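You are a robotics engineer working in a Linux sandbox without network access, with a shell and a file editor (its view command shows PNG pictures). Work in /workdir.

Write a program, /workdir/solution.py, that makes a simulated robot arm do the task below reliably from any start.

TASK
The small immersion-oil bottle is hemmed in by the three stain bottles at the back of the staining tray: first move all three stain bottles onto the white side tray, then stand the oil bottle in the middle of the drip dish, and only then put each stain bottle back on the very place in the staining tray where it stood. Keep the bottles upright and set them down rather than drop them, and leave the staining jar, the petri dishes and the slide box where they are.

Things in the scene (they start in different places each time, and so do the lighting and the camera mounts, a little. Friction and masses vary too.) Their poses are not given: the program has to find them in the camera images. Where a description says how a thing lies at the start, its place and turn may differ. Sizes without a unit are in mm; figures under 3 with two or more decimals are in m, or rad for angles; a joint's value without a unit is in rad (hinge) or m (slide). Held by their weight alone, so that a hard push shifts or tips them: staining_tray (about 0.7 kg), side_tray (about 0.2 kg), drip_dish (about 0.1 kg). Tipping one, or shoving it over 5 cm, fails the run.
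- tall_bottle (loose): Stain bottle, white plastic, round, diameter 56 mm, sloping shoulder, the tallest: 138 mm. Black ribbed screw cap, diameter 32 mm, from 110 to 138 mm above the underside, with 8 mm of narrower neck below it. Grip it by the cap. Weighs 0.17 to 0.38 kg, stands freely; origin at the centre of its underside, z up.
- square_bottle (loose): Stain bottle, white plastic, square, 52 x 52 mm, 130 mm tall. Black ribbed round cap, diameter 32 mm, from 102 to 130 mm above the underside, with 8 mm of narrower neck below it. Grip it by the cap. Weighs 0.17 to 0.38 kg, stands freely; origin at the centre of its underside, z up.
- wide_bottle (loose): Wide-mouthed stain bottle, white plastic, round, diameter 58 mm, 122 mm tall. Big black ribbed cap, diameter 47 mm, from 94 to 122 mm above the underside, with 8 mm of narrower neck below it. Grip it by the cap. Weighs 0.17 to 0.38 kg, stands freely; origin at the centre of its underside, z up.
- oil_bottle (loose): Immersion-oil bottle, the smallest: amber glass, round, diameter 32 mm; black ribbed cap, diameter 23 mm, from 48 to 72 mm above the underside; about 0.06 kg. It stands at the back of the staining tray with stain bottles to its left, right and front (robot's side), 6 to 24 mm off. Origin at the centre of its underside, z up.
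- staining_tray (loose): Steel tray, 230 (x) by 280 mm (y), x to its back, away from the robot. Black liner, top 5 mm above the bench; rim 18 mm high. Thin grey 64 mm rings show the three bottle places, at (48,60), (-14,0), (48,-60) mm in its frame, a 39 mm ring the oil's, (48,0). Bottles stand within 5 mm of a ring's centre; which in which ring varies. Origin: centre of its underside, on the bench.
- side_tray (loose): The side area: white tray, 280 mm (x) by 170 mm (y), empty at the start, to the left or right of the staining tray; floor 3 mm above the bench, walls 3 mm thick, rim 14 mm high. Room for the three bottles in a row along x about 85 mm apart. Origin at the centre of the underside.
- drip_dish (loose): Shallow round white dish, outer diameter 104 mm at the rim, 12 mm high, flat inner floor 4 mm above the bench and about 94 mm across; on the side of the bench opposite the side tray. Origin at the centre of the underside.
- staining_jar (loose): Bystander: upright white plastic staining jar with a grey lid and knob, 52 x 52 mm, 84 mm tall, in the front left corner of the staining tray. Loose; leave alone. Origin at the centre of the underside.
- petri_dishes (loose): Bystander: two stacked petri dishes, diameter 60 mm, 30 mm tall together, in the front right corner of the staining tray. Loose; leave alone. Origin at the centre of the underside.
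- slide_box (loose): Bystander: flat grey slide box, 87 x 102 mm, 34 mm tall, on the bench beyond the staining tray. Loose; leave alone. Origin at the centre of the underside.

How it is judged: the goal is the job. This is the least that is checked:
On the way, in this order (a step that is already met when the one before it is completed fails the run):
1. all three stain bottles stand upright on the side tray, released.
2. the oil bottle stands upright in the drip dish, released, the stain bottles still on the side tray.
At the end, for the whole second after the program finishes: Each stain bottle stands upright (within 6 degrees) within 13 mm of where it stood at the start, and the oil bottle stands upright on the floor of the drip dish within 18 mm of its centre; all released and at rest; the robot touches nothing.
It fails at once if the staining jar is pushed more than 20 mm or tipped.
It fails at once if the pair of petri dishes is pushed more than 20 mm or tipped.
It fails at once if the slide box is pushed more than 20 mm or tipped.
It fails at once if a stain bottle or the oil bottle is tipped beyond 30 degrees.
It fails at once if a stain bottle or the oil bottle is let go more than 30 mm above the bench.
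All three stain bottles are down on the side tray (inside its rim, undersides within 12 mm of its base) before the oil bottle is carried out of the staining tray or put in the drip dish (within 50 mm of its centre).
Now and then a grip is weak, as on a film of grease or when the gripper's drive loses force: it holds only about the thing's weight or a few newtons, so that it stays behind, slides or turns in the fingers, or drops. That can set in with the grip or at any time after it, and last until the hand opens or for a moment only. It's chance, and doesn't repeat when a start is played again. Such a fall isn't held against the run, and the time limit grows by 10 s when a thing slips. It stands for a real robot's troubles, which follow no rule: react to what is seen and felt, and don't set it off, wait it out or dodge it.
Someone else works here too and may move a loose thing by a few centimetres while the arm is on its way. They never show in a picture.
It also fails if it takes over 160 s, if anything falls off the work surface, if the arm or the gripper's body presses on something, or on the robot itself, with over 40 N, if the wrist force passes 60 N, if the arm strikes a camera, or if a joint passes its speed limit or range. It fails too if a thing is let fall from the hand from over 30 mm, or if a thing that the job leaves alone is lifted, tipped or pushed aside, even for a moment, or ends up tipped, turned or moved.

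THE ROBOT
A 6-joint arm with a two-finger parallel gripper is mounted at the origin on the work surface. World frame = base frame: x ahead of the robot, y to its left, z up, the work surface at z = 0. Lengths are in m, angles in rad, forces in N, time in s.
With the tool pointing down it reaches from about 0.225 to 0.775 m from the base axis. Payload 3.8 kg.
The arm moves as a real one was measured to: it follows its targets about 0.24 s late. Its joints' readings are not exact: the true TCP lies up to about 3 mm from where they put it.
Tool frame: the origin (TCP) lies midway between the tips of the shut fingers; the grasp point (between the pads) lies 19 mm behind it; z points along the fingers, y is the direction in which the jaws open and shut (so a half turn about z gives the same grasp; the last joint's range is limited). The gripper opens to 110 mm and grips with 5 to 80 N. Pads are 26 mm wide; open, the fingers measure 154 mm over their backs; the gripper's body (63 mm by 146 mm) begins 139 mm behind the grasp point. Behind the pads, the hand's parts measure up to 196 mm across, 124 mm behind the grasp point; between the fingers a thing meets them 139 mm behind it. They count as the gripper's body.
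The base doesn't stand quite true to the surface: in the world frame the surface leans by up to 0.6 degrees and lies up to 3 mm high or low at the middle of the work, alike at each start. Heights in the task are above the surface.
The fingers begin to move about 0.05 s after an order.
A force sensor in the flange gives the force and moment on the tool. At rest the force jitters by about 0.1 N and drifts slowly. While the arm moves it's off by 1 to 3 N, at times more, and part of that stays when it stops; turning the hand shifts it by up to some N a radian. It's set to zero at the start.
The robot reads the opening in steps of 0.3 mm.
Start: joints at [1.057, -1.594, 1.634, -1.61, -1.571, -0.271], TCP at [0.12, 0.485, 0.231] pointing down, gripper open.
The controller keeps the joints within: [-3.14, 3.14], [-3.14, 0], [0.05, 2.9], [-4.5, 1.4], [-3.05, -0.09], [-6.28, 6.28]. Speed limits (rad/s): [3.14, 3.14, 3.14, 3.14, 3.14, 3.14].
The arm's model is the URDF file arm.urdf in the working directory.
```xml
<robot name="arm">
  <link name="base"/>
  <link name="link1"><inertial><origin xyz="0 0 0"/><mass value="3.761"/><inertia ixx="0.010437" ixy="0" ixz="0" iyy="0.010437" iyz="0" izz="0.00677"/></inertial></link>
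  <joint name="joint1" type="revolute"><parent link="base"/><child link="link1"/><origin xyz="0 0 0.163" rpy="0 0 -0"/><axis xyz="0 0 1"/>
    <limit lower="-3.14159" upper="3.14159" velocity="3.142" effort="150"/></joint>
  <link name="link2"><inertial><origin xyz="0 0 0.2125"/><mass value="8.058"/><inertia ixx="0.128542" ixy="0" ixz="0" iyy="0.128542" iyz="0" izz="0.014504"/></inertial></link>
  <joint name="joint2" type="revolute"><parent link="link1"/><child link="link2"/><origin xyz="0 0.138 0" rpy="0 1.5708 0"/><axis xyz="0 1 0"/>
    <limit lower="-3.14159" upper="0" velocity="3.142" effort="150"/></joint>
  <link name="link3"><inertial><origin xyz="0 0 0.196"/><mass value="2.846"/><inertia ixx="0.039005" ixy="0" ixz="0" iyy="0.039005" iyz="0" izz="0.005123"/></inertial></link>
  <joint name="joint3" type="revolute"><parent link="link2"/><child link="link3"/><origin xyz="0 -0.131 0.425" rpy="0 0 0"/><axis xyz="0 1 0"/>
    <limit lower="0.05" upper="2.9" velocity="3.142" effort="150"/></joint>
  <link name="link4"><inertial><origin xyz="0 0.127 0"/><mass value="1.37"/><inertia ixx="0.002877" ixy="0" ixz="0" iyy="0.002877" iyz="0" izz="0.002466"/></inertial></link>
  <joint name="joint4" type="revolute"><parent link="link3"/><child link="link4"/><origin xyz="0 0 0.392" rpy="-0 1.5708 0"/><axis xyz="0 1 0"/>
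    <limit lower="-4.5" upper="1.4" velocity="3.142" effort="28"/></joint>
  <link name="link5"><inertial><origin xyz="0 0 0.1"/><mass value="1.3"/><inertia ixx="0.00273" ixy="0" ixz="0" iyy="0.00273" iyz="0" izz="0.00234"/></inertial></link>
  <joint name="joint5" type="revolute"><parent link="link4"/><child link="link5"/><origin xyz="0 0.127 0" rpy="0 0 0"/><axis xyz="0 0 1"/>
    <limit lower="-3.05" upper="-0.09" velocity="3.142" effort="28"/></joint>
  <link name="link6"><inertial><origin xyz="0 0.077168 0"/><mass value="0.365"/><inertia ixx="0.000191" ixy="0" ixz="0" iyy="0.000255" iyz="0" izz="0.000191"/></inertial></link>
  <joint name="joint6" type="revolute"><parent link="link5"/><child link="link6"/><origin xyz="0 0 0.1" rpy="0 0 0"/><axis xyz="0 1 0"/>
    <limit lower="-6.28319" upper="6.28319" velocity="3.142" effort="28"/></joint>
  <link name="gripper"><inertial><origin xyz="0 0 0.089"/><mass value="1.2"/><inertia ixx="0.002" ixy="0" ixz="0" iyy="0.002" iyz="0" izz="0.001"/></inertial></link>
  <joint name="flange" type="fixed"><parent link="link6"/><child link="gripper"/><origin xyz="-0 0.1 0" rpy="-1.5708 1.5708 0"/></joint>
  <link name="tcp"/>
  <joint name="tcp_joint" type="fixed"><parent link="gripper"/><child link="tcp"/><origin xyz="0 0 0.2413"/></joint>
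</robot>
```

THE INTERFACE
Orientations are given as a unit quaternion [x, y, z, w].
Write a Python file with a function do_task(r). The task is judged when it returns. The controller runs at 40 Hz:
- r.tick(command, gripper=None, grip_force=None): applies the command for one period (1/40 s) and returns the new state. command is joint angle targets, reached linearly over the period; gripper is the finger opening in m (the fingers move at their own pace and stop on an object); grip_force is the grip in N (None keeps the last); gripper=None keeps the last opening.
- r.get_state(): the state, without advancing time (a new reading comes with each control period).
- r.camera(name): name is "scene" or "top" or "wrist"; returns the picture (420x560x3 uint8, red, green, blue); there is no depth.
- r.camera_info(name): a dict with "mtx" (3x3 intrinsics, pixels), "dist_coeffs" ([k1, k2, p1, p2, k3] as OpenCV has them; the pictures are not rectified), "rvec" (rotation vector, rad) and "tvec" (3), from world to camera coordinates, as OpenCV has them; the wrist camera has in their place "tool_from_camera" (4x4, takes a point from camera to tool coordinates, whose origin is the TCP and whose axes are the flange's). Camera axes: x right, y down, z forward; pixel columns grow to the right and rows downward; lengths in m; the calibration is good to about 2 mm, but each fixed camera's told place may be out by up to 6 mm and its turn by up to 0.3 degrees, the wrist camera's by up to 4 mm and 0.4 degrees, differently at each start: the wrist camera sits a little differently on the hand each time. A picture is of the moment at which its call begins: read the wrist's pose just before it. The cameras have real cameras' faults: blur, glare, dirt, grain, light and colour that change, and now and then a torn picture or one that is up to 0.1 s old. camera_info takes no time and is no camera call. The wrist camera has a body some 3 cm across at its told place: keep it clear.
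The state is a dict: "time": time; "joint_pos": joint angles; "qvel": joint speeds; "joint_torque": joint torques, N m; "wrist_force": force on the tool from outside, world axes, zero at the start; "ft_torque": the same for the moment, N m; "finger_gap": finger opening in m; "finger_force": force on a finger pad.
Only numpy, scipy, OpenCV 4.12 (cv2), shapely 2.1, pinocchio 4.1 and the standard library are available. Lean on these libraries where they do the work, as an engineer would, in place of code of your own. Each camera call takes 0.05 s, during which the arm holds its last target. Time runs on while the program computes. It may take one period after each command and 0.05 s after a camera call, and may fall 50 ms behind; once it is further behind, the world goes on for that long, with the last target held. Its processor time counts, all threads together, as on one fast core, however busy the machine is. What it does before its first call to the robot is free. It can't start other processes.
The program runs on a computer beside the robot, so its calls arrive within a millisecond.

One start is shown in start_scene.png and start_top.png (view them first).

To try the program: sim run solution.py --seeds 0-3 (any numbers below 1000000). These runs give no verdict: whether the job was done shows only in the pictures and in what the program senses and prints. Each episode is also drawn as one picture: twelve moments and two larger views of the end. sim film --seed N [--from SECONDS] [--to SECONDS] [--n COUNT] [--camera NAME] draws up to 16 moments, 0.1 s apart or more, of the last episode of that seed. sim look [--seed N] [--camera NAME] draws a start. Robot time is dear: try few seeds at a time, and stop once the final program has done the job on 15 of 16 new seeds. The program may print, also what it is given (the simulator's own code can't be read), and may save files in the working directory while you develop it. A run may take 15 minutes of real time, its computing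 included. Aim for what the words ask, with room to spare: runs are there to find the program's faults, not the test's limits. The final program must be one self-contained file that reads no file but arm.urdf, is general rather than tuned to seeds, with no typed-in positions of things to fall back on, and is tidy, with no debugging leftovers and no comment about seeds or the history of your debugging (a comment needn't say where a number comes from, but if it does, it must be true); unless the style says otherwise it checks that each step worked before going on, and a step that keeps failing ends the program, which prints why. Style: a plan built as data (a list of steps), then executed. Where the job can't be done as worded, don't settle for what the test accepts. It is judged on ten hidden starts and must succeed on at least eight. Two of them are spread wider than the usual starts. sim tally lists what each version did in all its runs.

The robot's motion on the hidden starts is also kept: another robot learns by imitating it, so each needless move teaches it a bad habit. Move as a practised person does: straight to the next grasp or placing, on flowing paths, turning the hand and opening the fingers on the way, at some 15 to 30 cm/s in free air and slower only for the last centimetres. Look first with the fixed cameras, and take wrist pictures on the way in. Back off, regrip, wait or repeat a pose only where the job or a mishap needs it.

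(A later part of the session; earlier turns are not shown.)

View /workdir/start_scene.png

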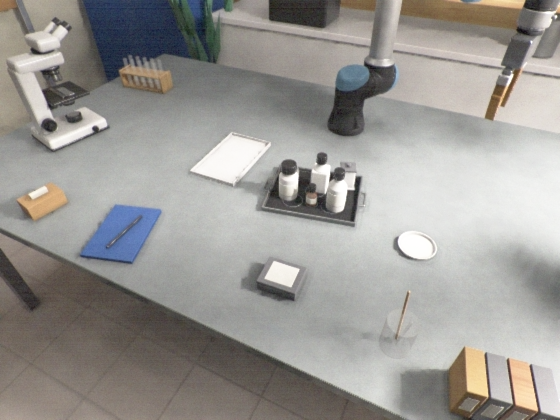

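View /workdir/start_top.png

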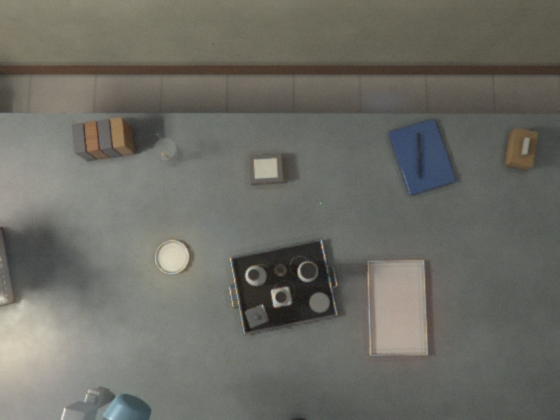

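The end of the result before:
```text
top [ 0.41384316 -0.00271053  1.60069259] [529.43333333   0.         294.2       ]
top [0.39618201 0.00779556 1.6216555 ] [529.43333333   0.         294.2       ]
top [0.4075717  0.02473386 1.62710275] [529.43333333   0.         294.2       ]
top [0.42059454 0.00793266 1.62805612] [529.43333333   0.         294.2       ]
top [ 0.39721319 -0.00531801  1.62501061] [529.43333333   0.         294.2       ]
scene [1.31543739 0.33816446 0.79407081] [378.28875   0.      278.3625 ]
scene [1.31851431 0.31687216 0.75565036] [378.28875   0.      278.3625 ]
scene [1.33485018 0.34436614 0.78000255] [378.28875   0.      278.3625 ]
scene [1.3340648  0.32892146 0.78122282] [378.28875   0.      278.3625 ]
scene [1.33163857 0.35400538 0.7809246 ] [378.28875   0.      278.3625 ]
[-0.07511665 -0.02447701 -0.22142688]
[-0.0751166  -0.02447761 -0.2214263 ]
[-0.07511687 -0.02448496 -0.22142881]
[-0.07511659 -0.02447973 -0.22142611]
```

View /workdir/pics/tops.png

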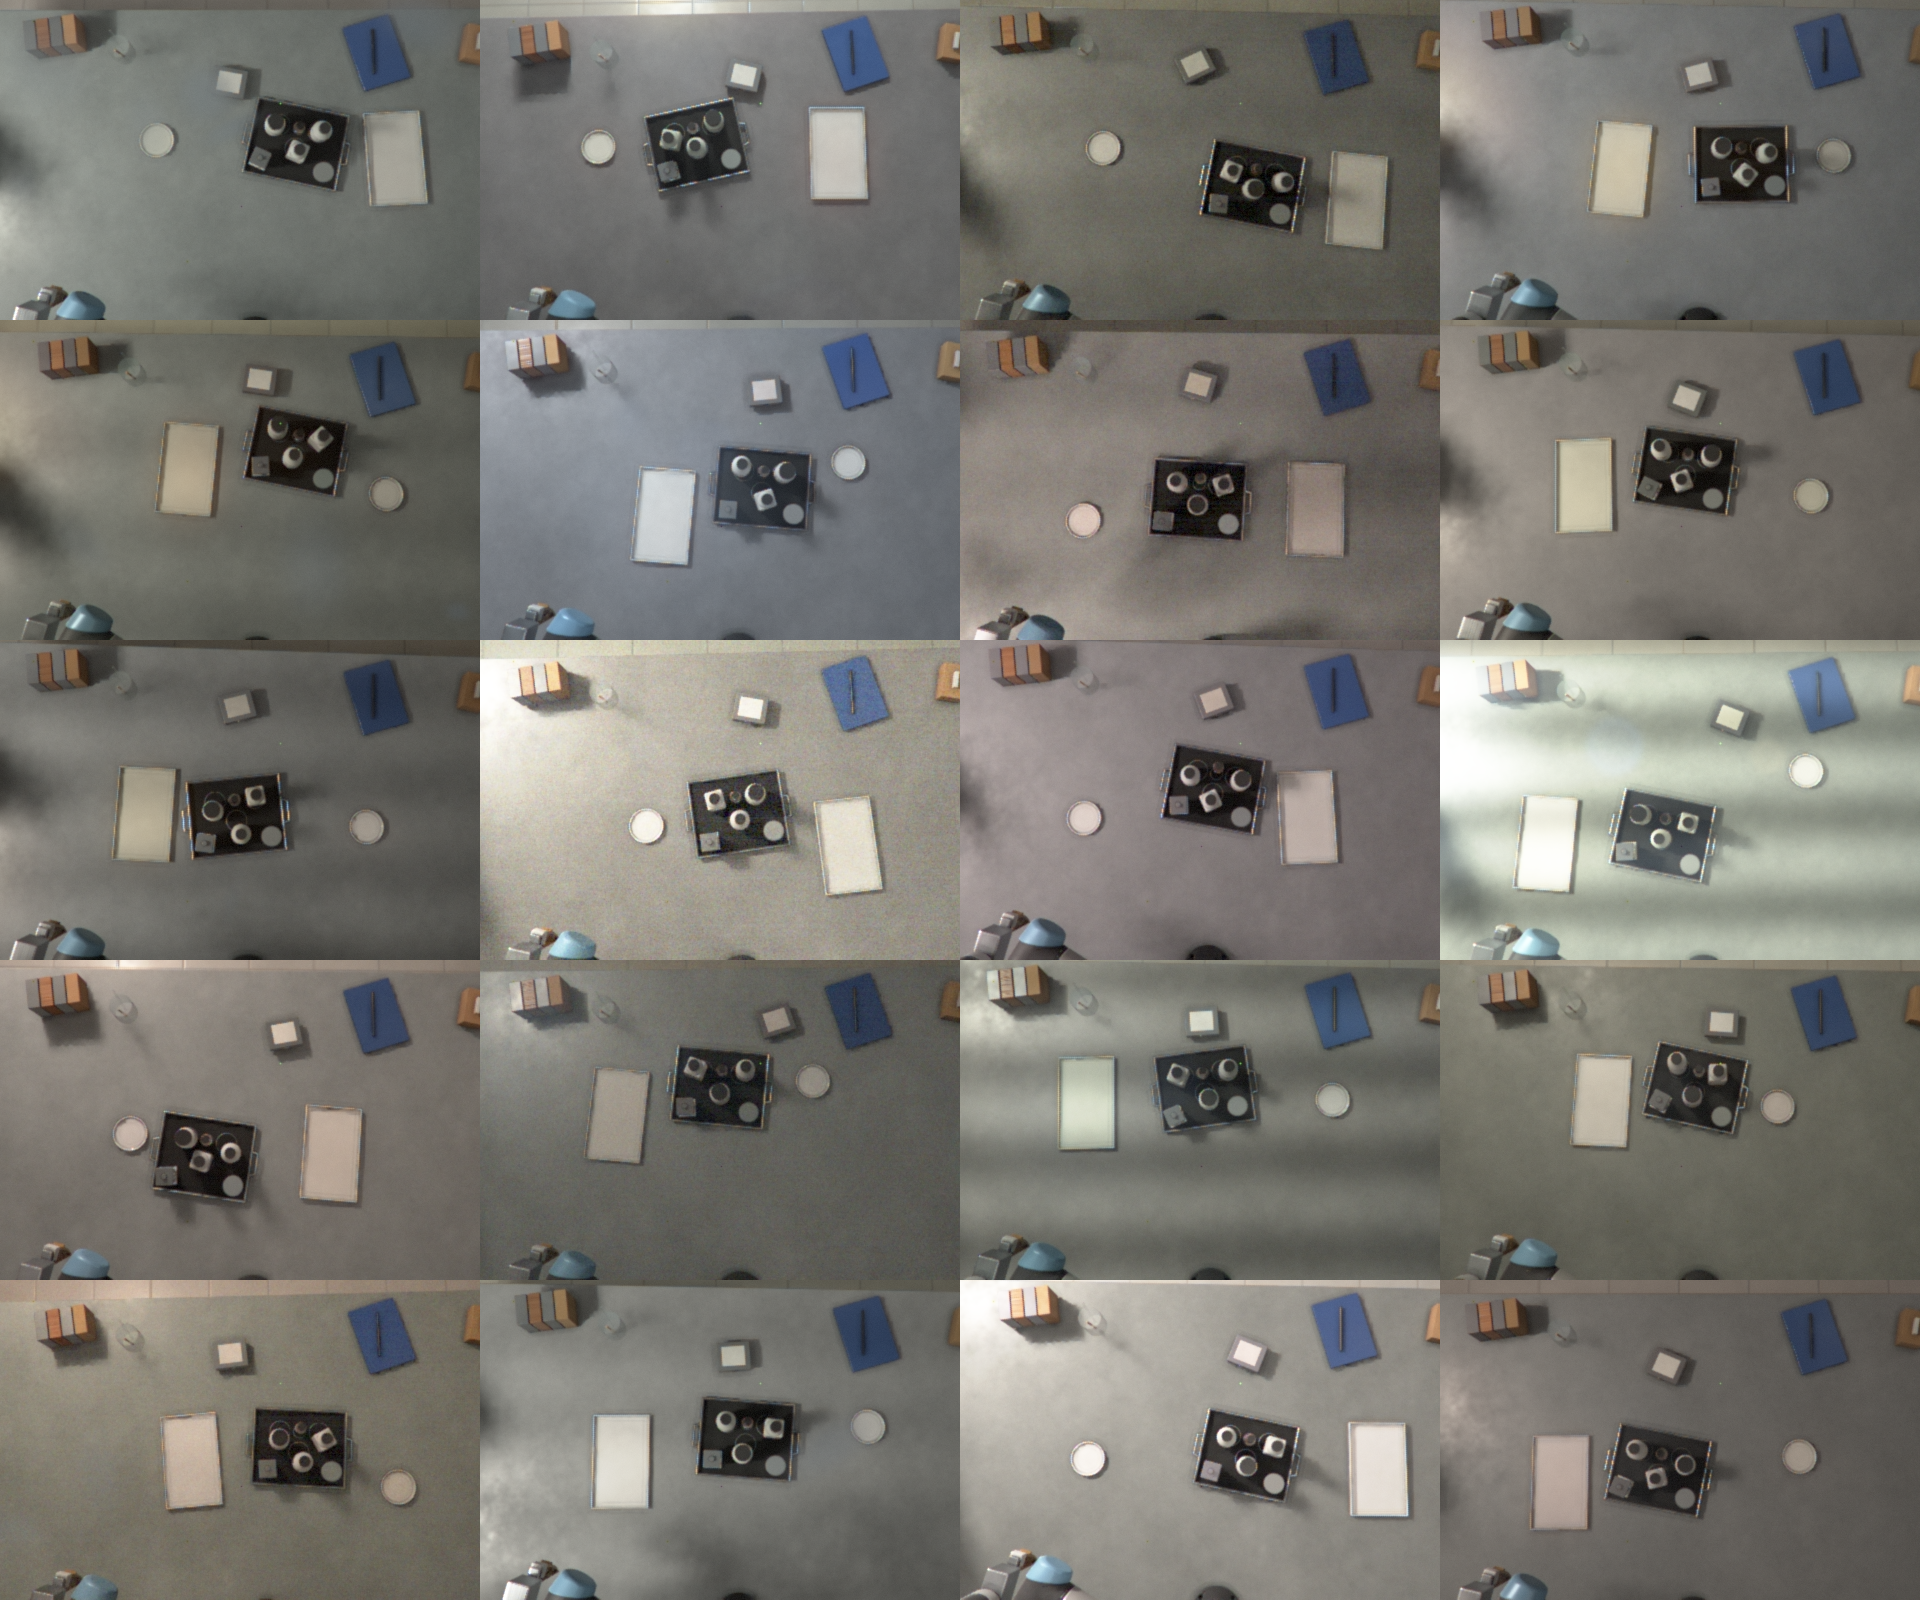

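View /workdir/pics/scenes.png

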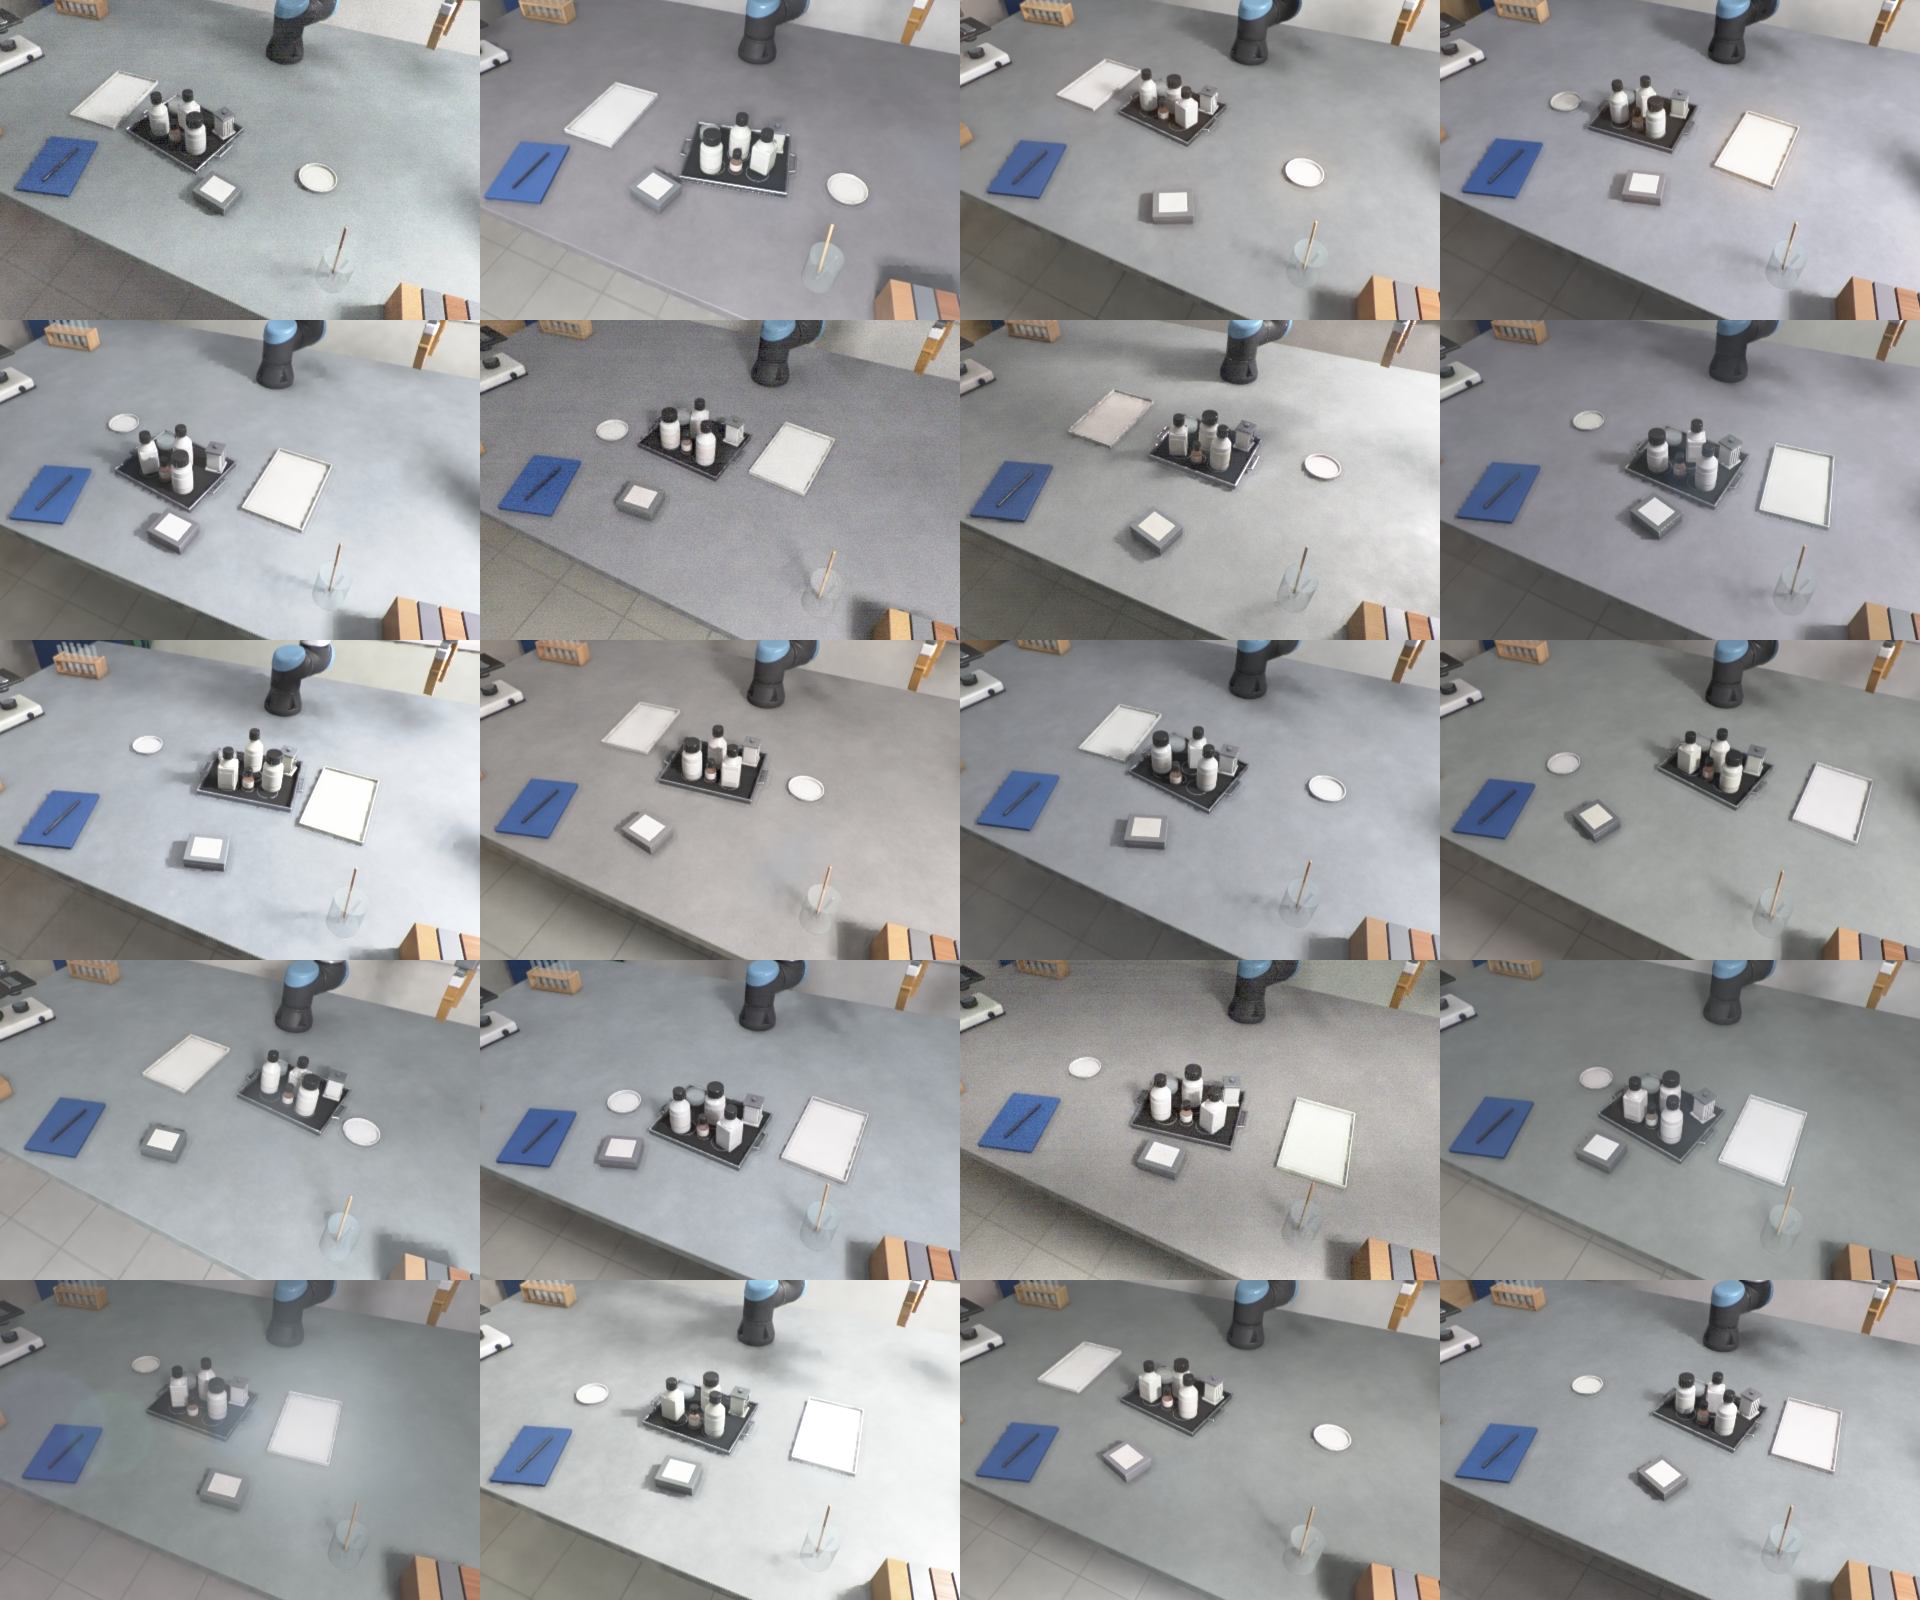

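```bash
cd /workdir; cat > t0.py <<'E'
import pickle,cv2,numpy as np,pinocchio as pin
m=pin.buildModelFromUrdf('arm.urdf');da=m.createData()
D=[pickle.load(open(f'data/start{s}.pkl','rb')) for s in range(20)]
pin.framesForwardKinematics(m,da,D[0]['state']['joint_pos']);print(da.oMf[m.getFrameId('tcp')])
def ortho(img,i,z,res=0.0012):
    xs=np.arange(0.85,0.3,-res);ys=np.arange(0.5,-0.5,-res)
    X,Y=np.meshgrid(xs,ys,indexing='ij');P=np.stack([X,Y,X*0+z],-1).reshape(-1,3)
    uv=cv2.projectPoints(P,i['rvec'],i['tvec'],i['mtx'],i['dist_coeffs'])[0].reshape(*X.shape,2).astype('f4')
    return cv2.remap(img,uv,None,cv2.INTER_CUBIC)
cv2.imwrite('pics/a.png',np.vstack([np.hstack([ortho(D[s][n][0],D[s][n+'_info'],0.014) for n in('top','scene')]) for s in (0,6,11)])[...,::-1])
cv2.imwrite('pics/b.png',np.vstack([np.hstack([D[s]['wrist'][0][200:] for s in range(k,k+3)]) for k in range(0,18,3)])[...,::-1])
E
python3 t0.py
```

View /workdir/pics/a.png

View /workdir/pics/b.png

```text
  R =
   -0.240418     -0.97067 -2.17338e-06
    -0.97067     0.240418 -4.12159e-06
 4.52322e-06  1.11873e-06           -1
  p = 0.120202 0.485335 0.231099
```

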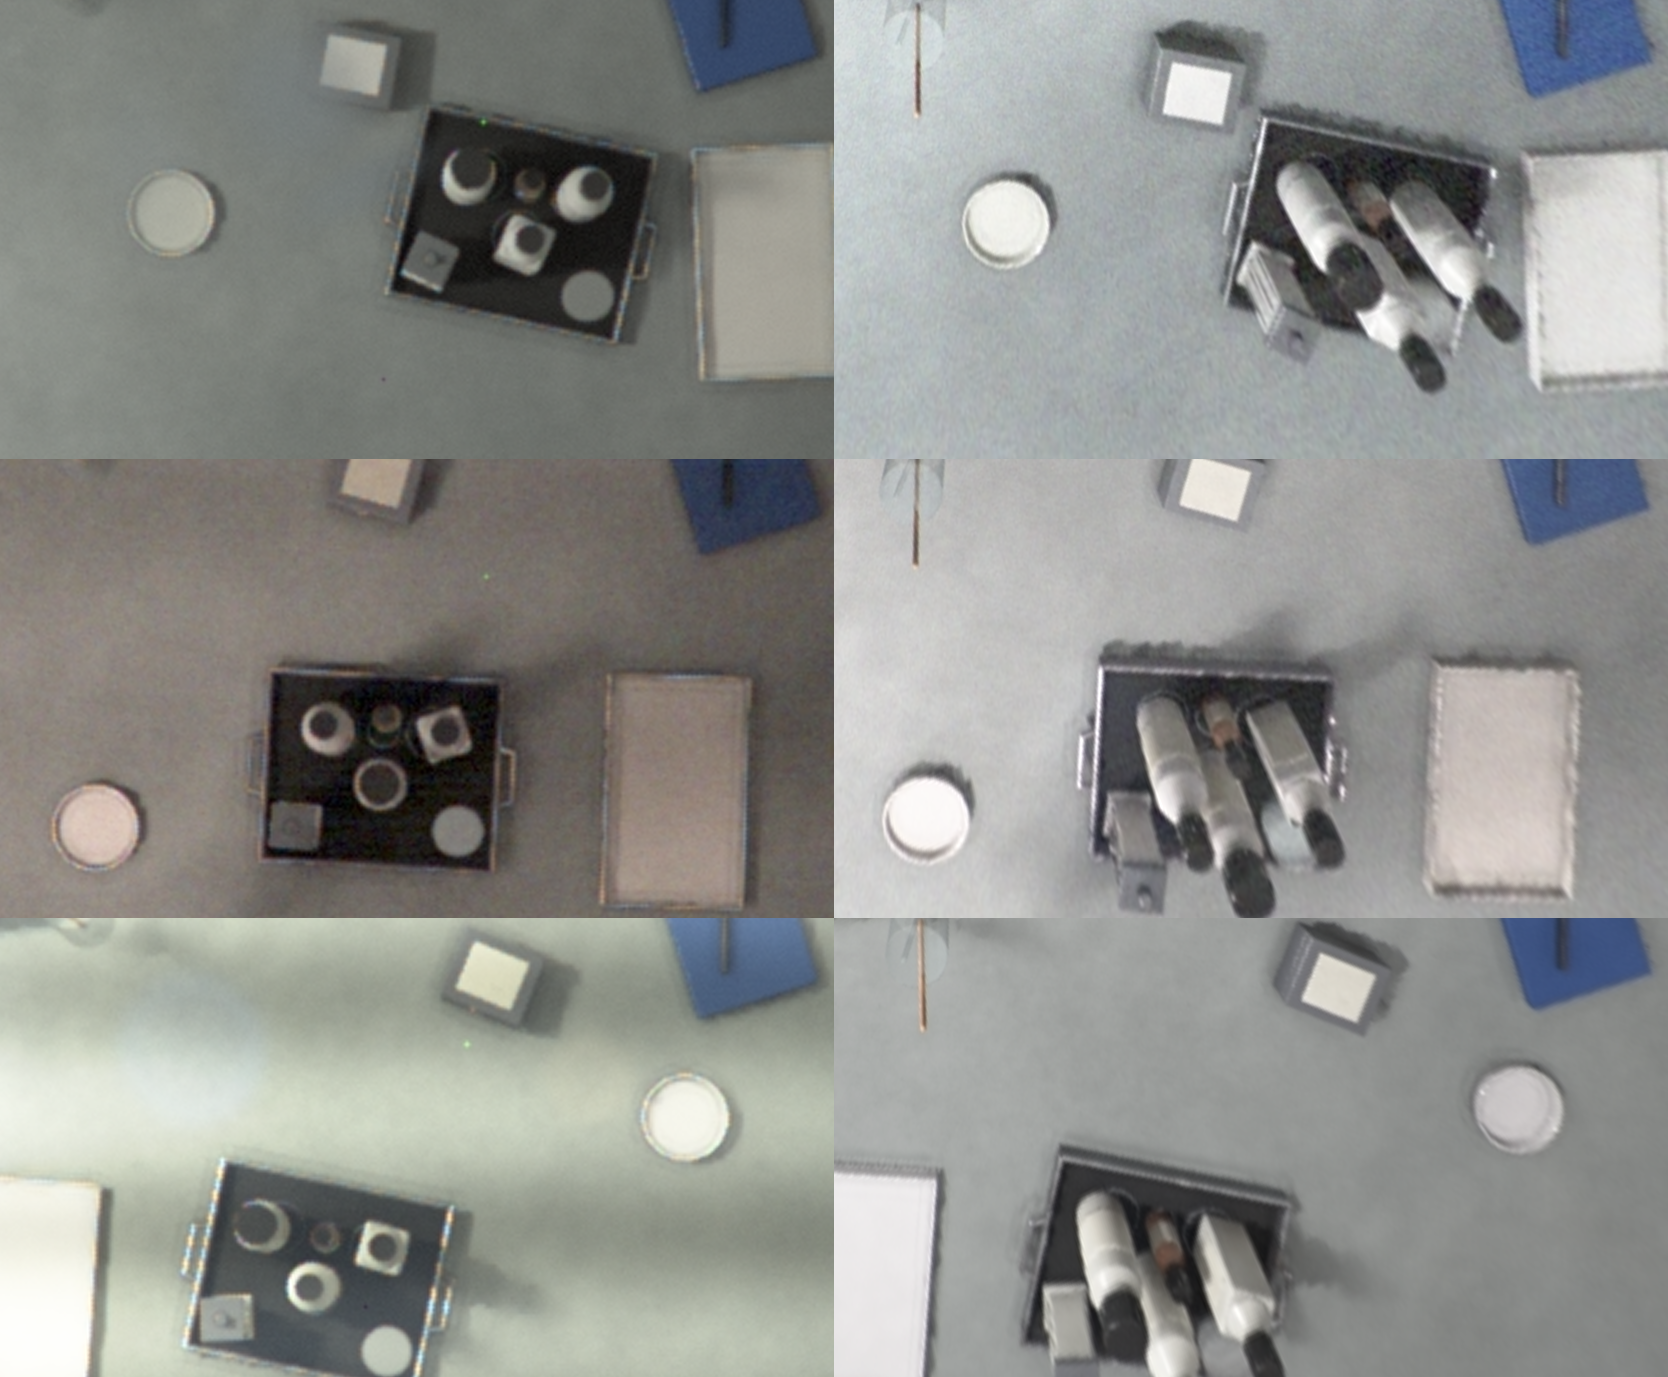

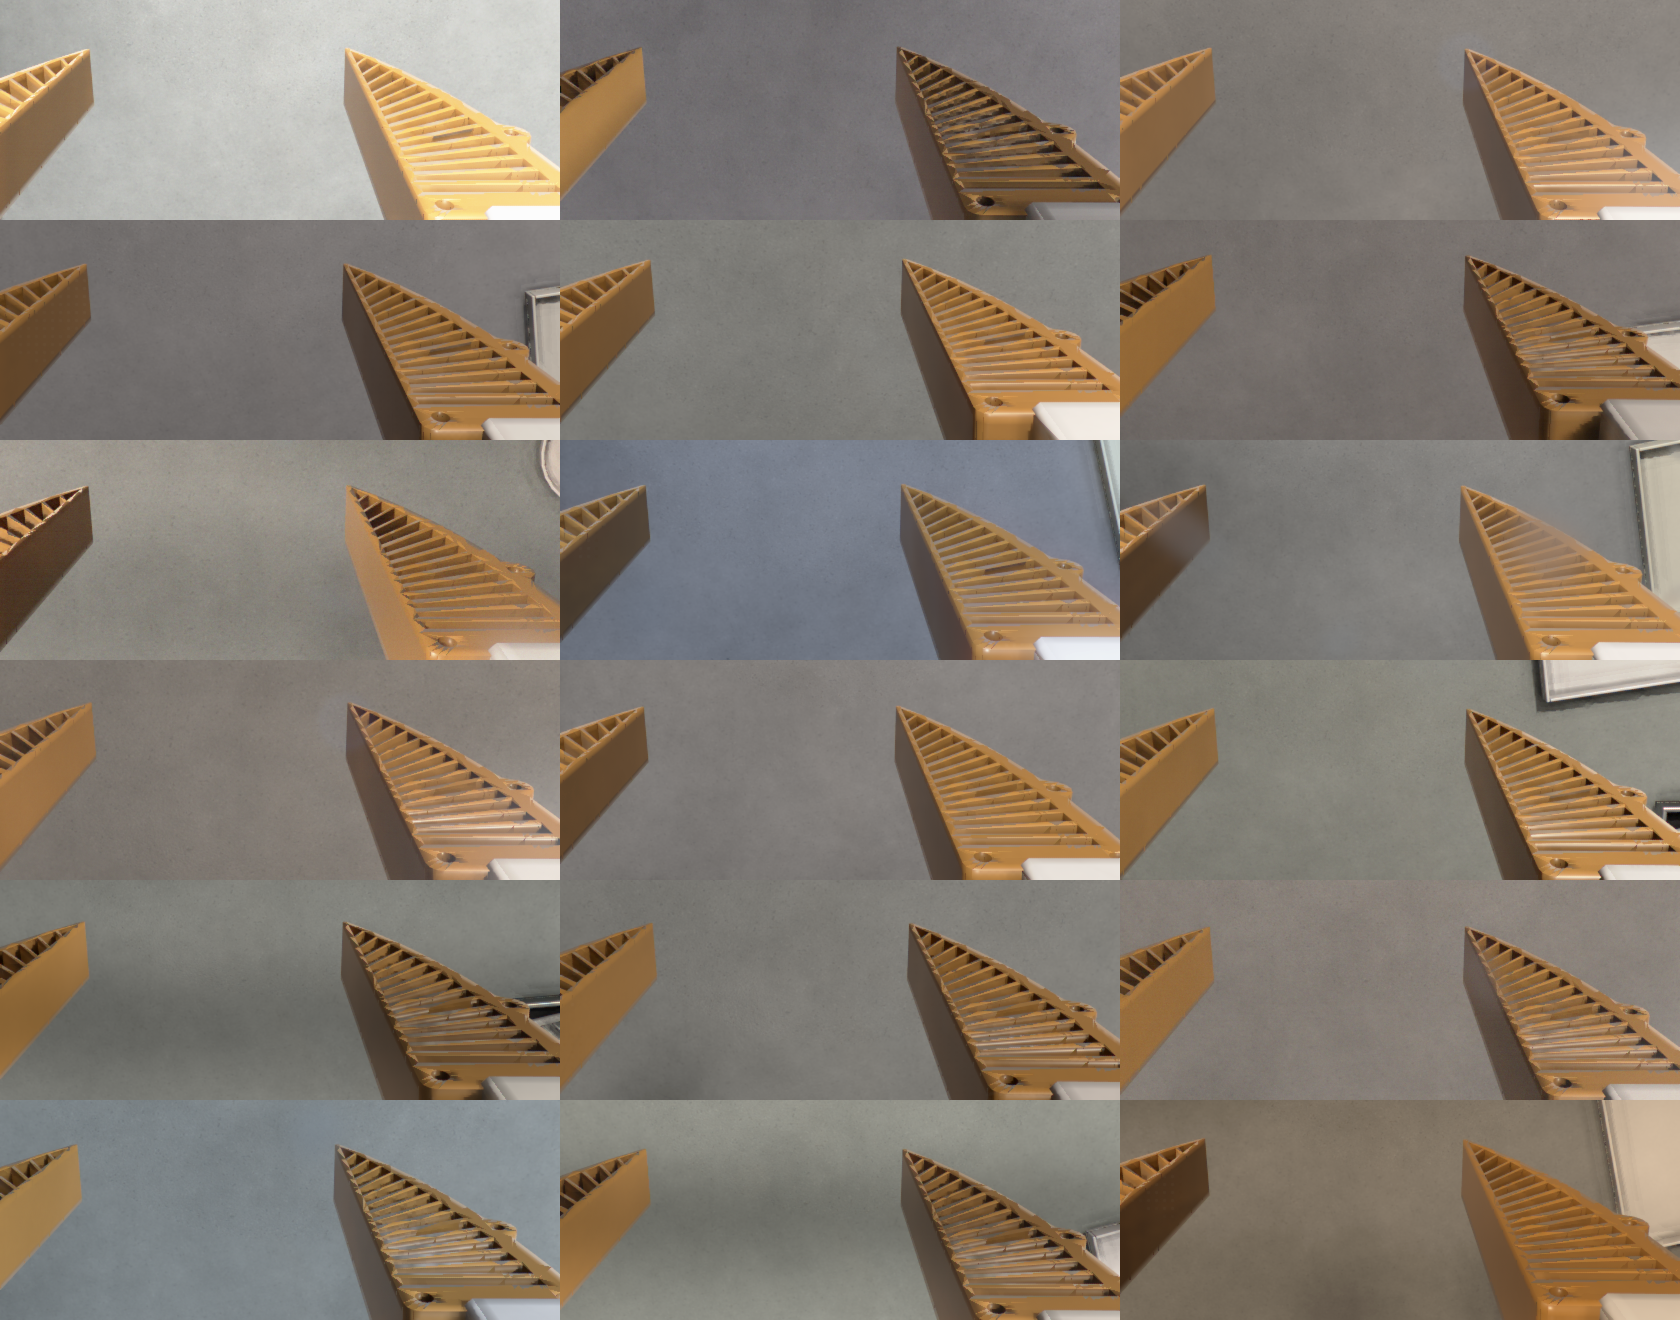

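```bash
cd /workdir; cat > base.py <<'E'
import cv2, numpy as np, pinocchio as pin
cv2.setNumThreads(1)
def rot(a): return np.array([[np.cos(a),-np.sin(a)],[np.sin(a),np.cos(a)]])
class View:
    def __init__(s,img,info,T=None):
        s.img=img;s.K=np.array(info['mtx']);s.d=np.array(info['dist_coeffs'])
        if T is None: s.R=cv2.Rodrigues(np.array(info['rvec']))[0];s.eye=-s.R.T@info['tvec']
        else: s.R=T[:3,:3].T;s.eye=T[:3,3]
        s.g=np.log(cv2.cvtColor(img,cv2.COLOR_RGB2GRAY).astype('f4')+20)
    def project(s,P):
        c=(P-s.eye)@s.R.T;x=c[...,0]/c[...,2];y=c[...,1]/c[...,2];r=x*x+y*y;k1,k2,p1,p2,k3=s.d
        f=1+r*(k1+r*(k2+r*k3))
        return np.stack([(x*f+2*p1*x*y+p2*(r+2*x*x))*s.K[0,0]+s.K[0,2],(y*f+p1*(r+2*y*y)+2*p2*x*y)*s.K[1,1]+s.K[1,2]],-1)
def coarse(v):
    res=.004;xs=np.arange(.15,.95,res);ys=np.arange(-.7,.7,res);X,Y=np.meshgrid(xs,ys,indexing='ij')
    o=cv2.remap(v.g,v.project(np.stack([X,Y,X*0+.014],-1)).astype('f4'),None,cv2.INTER_LINEAR,borderMode=cv2.BORDER_REPLICATE)
    g=np.arange(-50,51)*res;G=np.stack(np.meshgrid(g,g,indexing='ij'),-1);best=None
    for a in np.radians(np.arange(-30,31,2)):
        d=(np.abs(G@rot(a))-[.113,.138]).max(-1);t=(np.sign(d)*(np.abs(d)<.014)).astype('f4');t[t!=0]-=t[t!=0].mean()
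        m=cv2.filter2D(o,-1,t);i,j=np.unravel_index(m.argmax(),m.shape)
        if best is None or m[i,j]>best[0]: best=(m[i,j],xs[i],ys[j],a)
    return np.array(best[1:])
M=pin.buildModelFromUrdf('arm.urdf');DA=M.createData();F=M.getFrameId('tcp')
def fk(q):
    pin.framesForwardKinematics(M,DA,np.array(q));return DA.oMf[F].homogeneous.copy()
def ik(p,q):
    c,s=np.cos(p[3]),np.sin(p[3]);R=np.array([[c,s,0],[s,-c,0],[0,0,-1]]);q=q.copy()
    for _ in range(10):
        T=fk(q);e=np.r_[p[:3]-T[:3,3],pin.log3(R@T[:3,:3].T)]
        if abs(e).max()<1e-6:break
        q+=np.linalg.solve(pin.computeFrameJacobian(M,DA,q,F,pin.LOCAL_WORLD_ALIGNED),e)
    return q
E
cat base.py > hover.py; cat >> hover.py <<'E'
import pickle,hashlib
def do_task(r):
    ti=r.camera_info('top');tr=coarse(View(r.camera('top'),ti));print(tr)
    q=r.get_state()['joint_pos'];T=fk(q);p=np.r_[T[:3,3],np.arctan2(T[1,0],T[0,0])];log=[];pics=[]
    def snap():
        s=r.get_state();pics.append((s,r.camera('wrist')))
    def go(p1,dur,g,shots=()):
        nonlocal p,q
        n=int(dur*40)
        for k in range(1,n+24):
            u=min(k/n,1);u=u*u*(3-2*u);q=ik(p+(p1-p)*u,q);s=r.tick(q,g);log.append((p+(p1-p)*u,q,g,s))
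            if k in shots:snap()
        p=p1;snap()
    snap()
    P=lambda x,y,z:np.r_[tr[:2]+rot(tr[2])@[x,y],z,tr[2]-np.pi]
    go(P(.048,.06,.19),2.8,.075,(80,100))
    go(P(.048,.06,.155),.5,.075)
    go(P(-.014,0,.165),.7,.06)
    go(P(.048,-.06,.165),.7,.06)
    pickle.dump(dict(log=log,pics=pics,tr=tr,info=r.camera_info('wrist'),top=r.camera('top'),scene=r.camera('scene')),open('data/h_%s.pkl'%hashlib.md5(np.array(ti['tvec']).tobytes()).hexdigest()[:6],'wb'))
E
sim run hover.py --seeds 0-2; cat > t1.py <<'E'
from base import *
import pickle,glob
H=[pickle.load(open(f,'rb')) for f in sorted(glob.glob('data/h_*'))]
cv2.imwrite('pics/a.png',np.hstack([np.vstack([h['pics'][i][1] for i in (1,3,5)]+[h['top']]) for h in H])[...,::-1])
L=H[0]['log']
for p,q,g,s in L[:14]+L[14:130:8]+L[130:200:2]:
    print('%.3f'%s['time'],np.round(p[:3]*1e3,1),np.round(fk(s['joint_pos'])[:3,3]*1e3,1),np.round(s['wrist_force'],2),g,round(s['finger_gap'],4))
E
python3 t1.py
```

View /workdir/pics/a.png

```text
seed 0: ran (8.86 s, 0.06 s of it while the program computed)
  peaks (forces smoothed over 0.04 s; joint_speed as a share of its limit): {'wrist_N': 1.45, 'joint_speed': 0.29}
  printed:
    [ 0.582      -0.124      -0.20943951]
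seed 1: ran (8.87 s, 0.07 s of it while the program computed)
  peaks (forces smoothed over 0.04 s; joint_speed as a share of its limit): {'wrist_N': 1.07, 'joint_speed': 0.18}
  printed:
    [0.578      0.136      0.20943951]
seed 2: ran (8.86 s, 0.06 s of it while the program computed)
  peaks (forces smoothed over 0.04 s; joint_speed as a share of its limit): {'wrist_N': 1.27, 'joint_speed': 0.3}
  printed:
    [ 0.458      -0.12       -0.17453293]
seed 0 drawn, picture: /workdir/pics/film_23_0.png
seed 1 drawn, picture: /workdir/pics/film_23_1.png
seed 2 drawn, picture: /workdir/pics/film_23_2.png
3 run
0.192 [120.3 485.3 231.1] [120.2 485.3 231.1] [ 0.04 -0.03 -0.13] 0.075 0.1105
0.217 [120.7 485.1 231.1] [120.2 485.3 231.1] [0.01 0.07 0.21] 0.075 0.1105
0.242 [121.2 484.7 231. ] [120.2 485.3 231.1] [-0.03  0.1   0.14] 0.075 0.1076
0.267 [122.  484.3 230.9] [120.2 485.3 231.1] [-0.14  0.26 -0.02] 0.075 0.1014
0.292 [123.1 483.7 230.9] [120.3 485.3 231.1] [-0.1   0.11 -0.03] 0.075 0.0936
0.317 [124.3 483.  230.8] [120.4 485.2 231.1] [-0.07  0.44  0.36] 0.075 0.0861
0.342 [125.7 482.2 230.6] [120.5 485.1 231.1] [0.15 0.36 0.37] 0.075 0.0815
0.367 [127.4 481.2 230.5] [120.8 485.  231.1] [ 0.1   0.47 -0.34] 0.075 0.0789
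0.392 [129.2 480.2 230.3] [121.2 484.8 231. ] [-0.44  0.56 -0.21] 0.075 0.0773
0.417 [131.3 479.  230.2] [121.7 484.5 231. ] [-0.61  1.64  0.02] 0.075 0.0763
0.442 [133.5 477.7 230. ] [122.4 484.1 230.9] [-0.87  0.74 -0.16] 0.075 0.0756
0.467 [135.9 476.4 229.8] [123.2 483.7 230.9] [-0.18  1.03  0.58] 0.075 0.0753
0.492 [138.6 474.9 229.6] [124.1 483.1 230.8] [-0.45  0.6  -0.04] 0.075 0.0753
0.517 [141.3 473.3 229.3] [125.3 482.5 230.7] [-1.71  0.87  0.42] 0.075 0.0753
0.542 [144.3 471.6 229.1] [126.6 481.7 230.6] [-0.28  0.61 -0.26] 0.075 0.075
0.742 [174.  454.7 226.6] [143.7 472.2 229.1] [-1.05  1.06 -0.24] 0.075 0.075
0.942 [212.5 432.7 223.4] [171.6 456.6 226.9] [-1.44  1.69  0.04] 0.075 0.075
1.142 [257.7 406.9 219.6] [208.7 435.9 223.8] [-2.54  0.2  -0.66] 0.075 0.075
1.342 [307.5 378.5 215.5] [252.7 411.2 220.1] [-1.36 -0.43  0.45] 0.075 0.075
1.542 [359.7 348.8 211.1] [301.5 383.8 216.1] [-1.74 -0.43  0.28] 0.075 0.075
1.742 [412.2 318.8 206.7] [353.  354.6 211.9] [-3.79 -0.92 -0.61] 0.075 0.075
1.942 [462.9 290.  202.5] [405.  325.  207.6] [-2.23  0.48  0.11] 0.075 0.075
2.142 [509.4 263.4 198.6] [455.4 296.  203.5] [-4.27  0.79 -0.51] 0.075 0.075
2.392 [549.8 240.4 195.2] [507.8 265.5 199. ] [-4.08 -0.19  0.66] 0.075 0.075
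2.592 [581.9 222.1 192.6] [544.2 244.5 196.1] [-5.21  0.73 -0.47] 0.075 0.075
2.842 [603.5 209.8 190.8] [582.1 222.5 192.7] [-5.15 -0.68  0.33] 0.075 0.075
3.042 [612.4 204.7 190. ] [600.  212.  191.1] [-5.68 -0.13 -0.41] 0.075 0.075
3.242 [612.5 204.7 190. ] [609.4 206.4 190.2] [-5.83  0.26 -0.67] 0.075 0.075
3.442 [612.5 204.7 190. ] [611.9 205.  190. ] [-6.61  0.16  0.36] 0.075 0.075
3.542 [612.5 204.7 190. ] [612.2 204.8 190. ] [-5.95  0.61 -0.71] 0.075 0.075
3.592 [612.5 204.7 190. ] [612.3 204.8 190. ] [-5.66  0.88 -0.41] 0.075 0.075
3.642 [612.5 204.7 190. ] [612.4 204.7 190. ] [-5.45  0.71 -0.46] 0.075 0.075
3.742 [612.5 204.7 189. ] [612.4 204.7 190. ] [-5.81  0.82 -0.42] 0.075 0.075
3.792 [612.5 204.7 186.4] [612.5 204.7 190. ] [-5.88  1.02 -0.6 ] 0.075 0.075
3.842 [612.5 204.7 182.4] [612.5 204.7 189.7] [-6.18  0.68 -0.11] 0.075 0.075
3.892 [612.5 204.7 177.7] [612.5 204.7 188.9] [-6.12  0.21  1.05] 0.075 0.075
3.942 [612.5 204.7 172.5] [612.5 204.7 187.2] [-5.86 -0.03  0.61] 0.075 0.075
3.992 [612.5 204.7 167.3] [612.6 204.7 184.9] [-6.86 -0.21  0.55] 0.075 0.075
4.042 [612.5 204.7 162.6] [612.6 204.7 181.7] [-5.97  0.63  0.32] 0.075 0.075
4.092 [612.5 204.7 158.6] [612.6 204.7 177.9] [-5.67  0.08 -0.37] 0.075 0.075
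4.142 [612.5 204.7 156. ] [612.6 204.7 173.7] [-5.93  0.76  0.55] 0.075 0.075
4.192 [612.5 204.7 155. ] [612.6 204.7 169.6] [-6.07 -0.92 -0.11] 0.075 0.075
4.242 [612.5 204.7 155. ] [612.5 204.7 165.8] [-5.73  0.17 -0.11] 0.075 0.075
4.292 [612.5 204.7 155. ] [612.5 204.7 162.6] [-6.21  0.65 -0.01] 0.075 0.075
4.342 [612.5 204.7 155. ] [612.5 204.7 160.2] [-6.65  0.1  -0.65] 0.075 0.075
4.392 [612.5 204.7 155. ] [612.5 204.7 158.6] [-6.43 -0.25 -0.2 ] 0.075 0.075
4.442 [612.5 204.7 155. ] [612.5 204.7 157.4] [-5.93 -0.73 -0.18] 0.075 0.075
4.492 [612.5 204.7 155. ] [612.5 204.7 156.6] [-5.75 -0.46 -0.11] 0.075 0.075
4.542 [612.5 204.7 155. ] [612.5 204.7 156.1] [-6.08 -0.42 -0.4 ] 0.075 0.075
4.592 [612.5 204.7 155. ] [612.5 204.7 155.7] [-6.06 -0.21 -0.22] 0.075 0.075
4.642 [612.5 204.7 155. ] [612.5 204.7 155.5] [-6.05 -0.49  0.53] 0.075 0.075
4.692 [612.5 204.7 155. ] [612.5 204.7 155.3] [-6.28 -0.38  0.23] 0.075 0.075
4.742 [612.5 204.7 155. ] [612.5 204.7 155.2] [-5.79 -0.26  0.17] 0.075 0.075
4.842 [612.3 204.4 155. ] [612.5 204.7 155.1] [-5.93 -0.17  0.43] 0.06 0.075
4.892 [610.9 202.4 155.3] [612.5 204.7 155.1] [-5.94  0.24  0.66] 0.06 0.072
4.942 [608.4 198.6 155.8] [612.4 204.5 155. ] [-5.21  0.19  0.52] 0.06 0.0642
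4.992 [604.9 193.5 156.6] [612.  203.9 155.1] [-5.73 -0.25  0.41] 0.06 0.0616
5.042 [600.7 187.2 157.4] [611.  202.6 155.2] [-5.59  1.41  0.51] 0.06 0.0606
5.092 [596.  180.2 158.4] [609.5 200.3 155.5] [-5.44  0.98  0.56] 0.06 0.0603
5.142 [591.  172.7 159.5] [607.2 196.8 156. ] [-4.51  0.99  0.56] 0.06 0.06
5.192 [585.8 165.1 160.5] [604.3 192.4 156.7] [-5.12  0.43  0.49] 0.06 0.06
5.242 [580.8 157.6 161.6] [600.9 187.1 157.5] [-5.84  1.04 -0.82] 0.06 0.06
5.292 [576.  150.5 162.6] [596.9 181.1 158.4] [-6.22 -0.3   0.08] 0.06 0.06
5.342 [571.8 144.3 163.4] [592.6 174.6 159.3] [-5.96 -0.48 -0.08] 0.06 0.06
```

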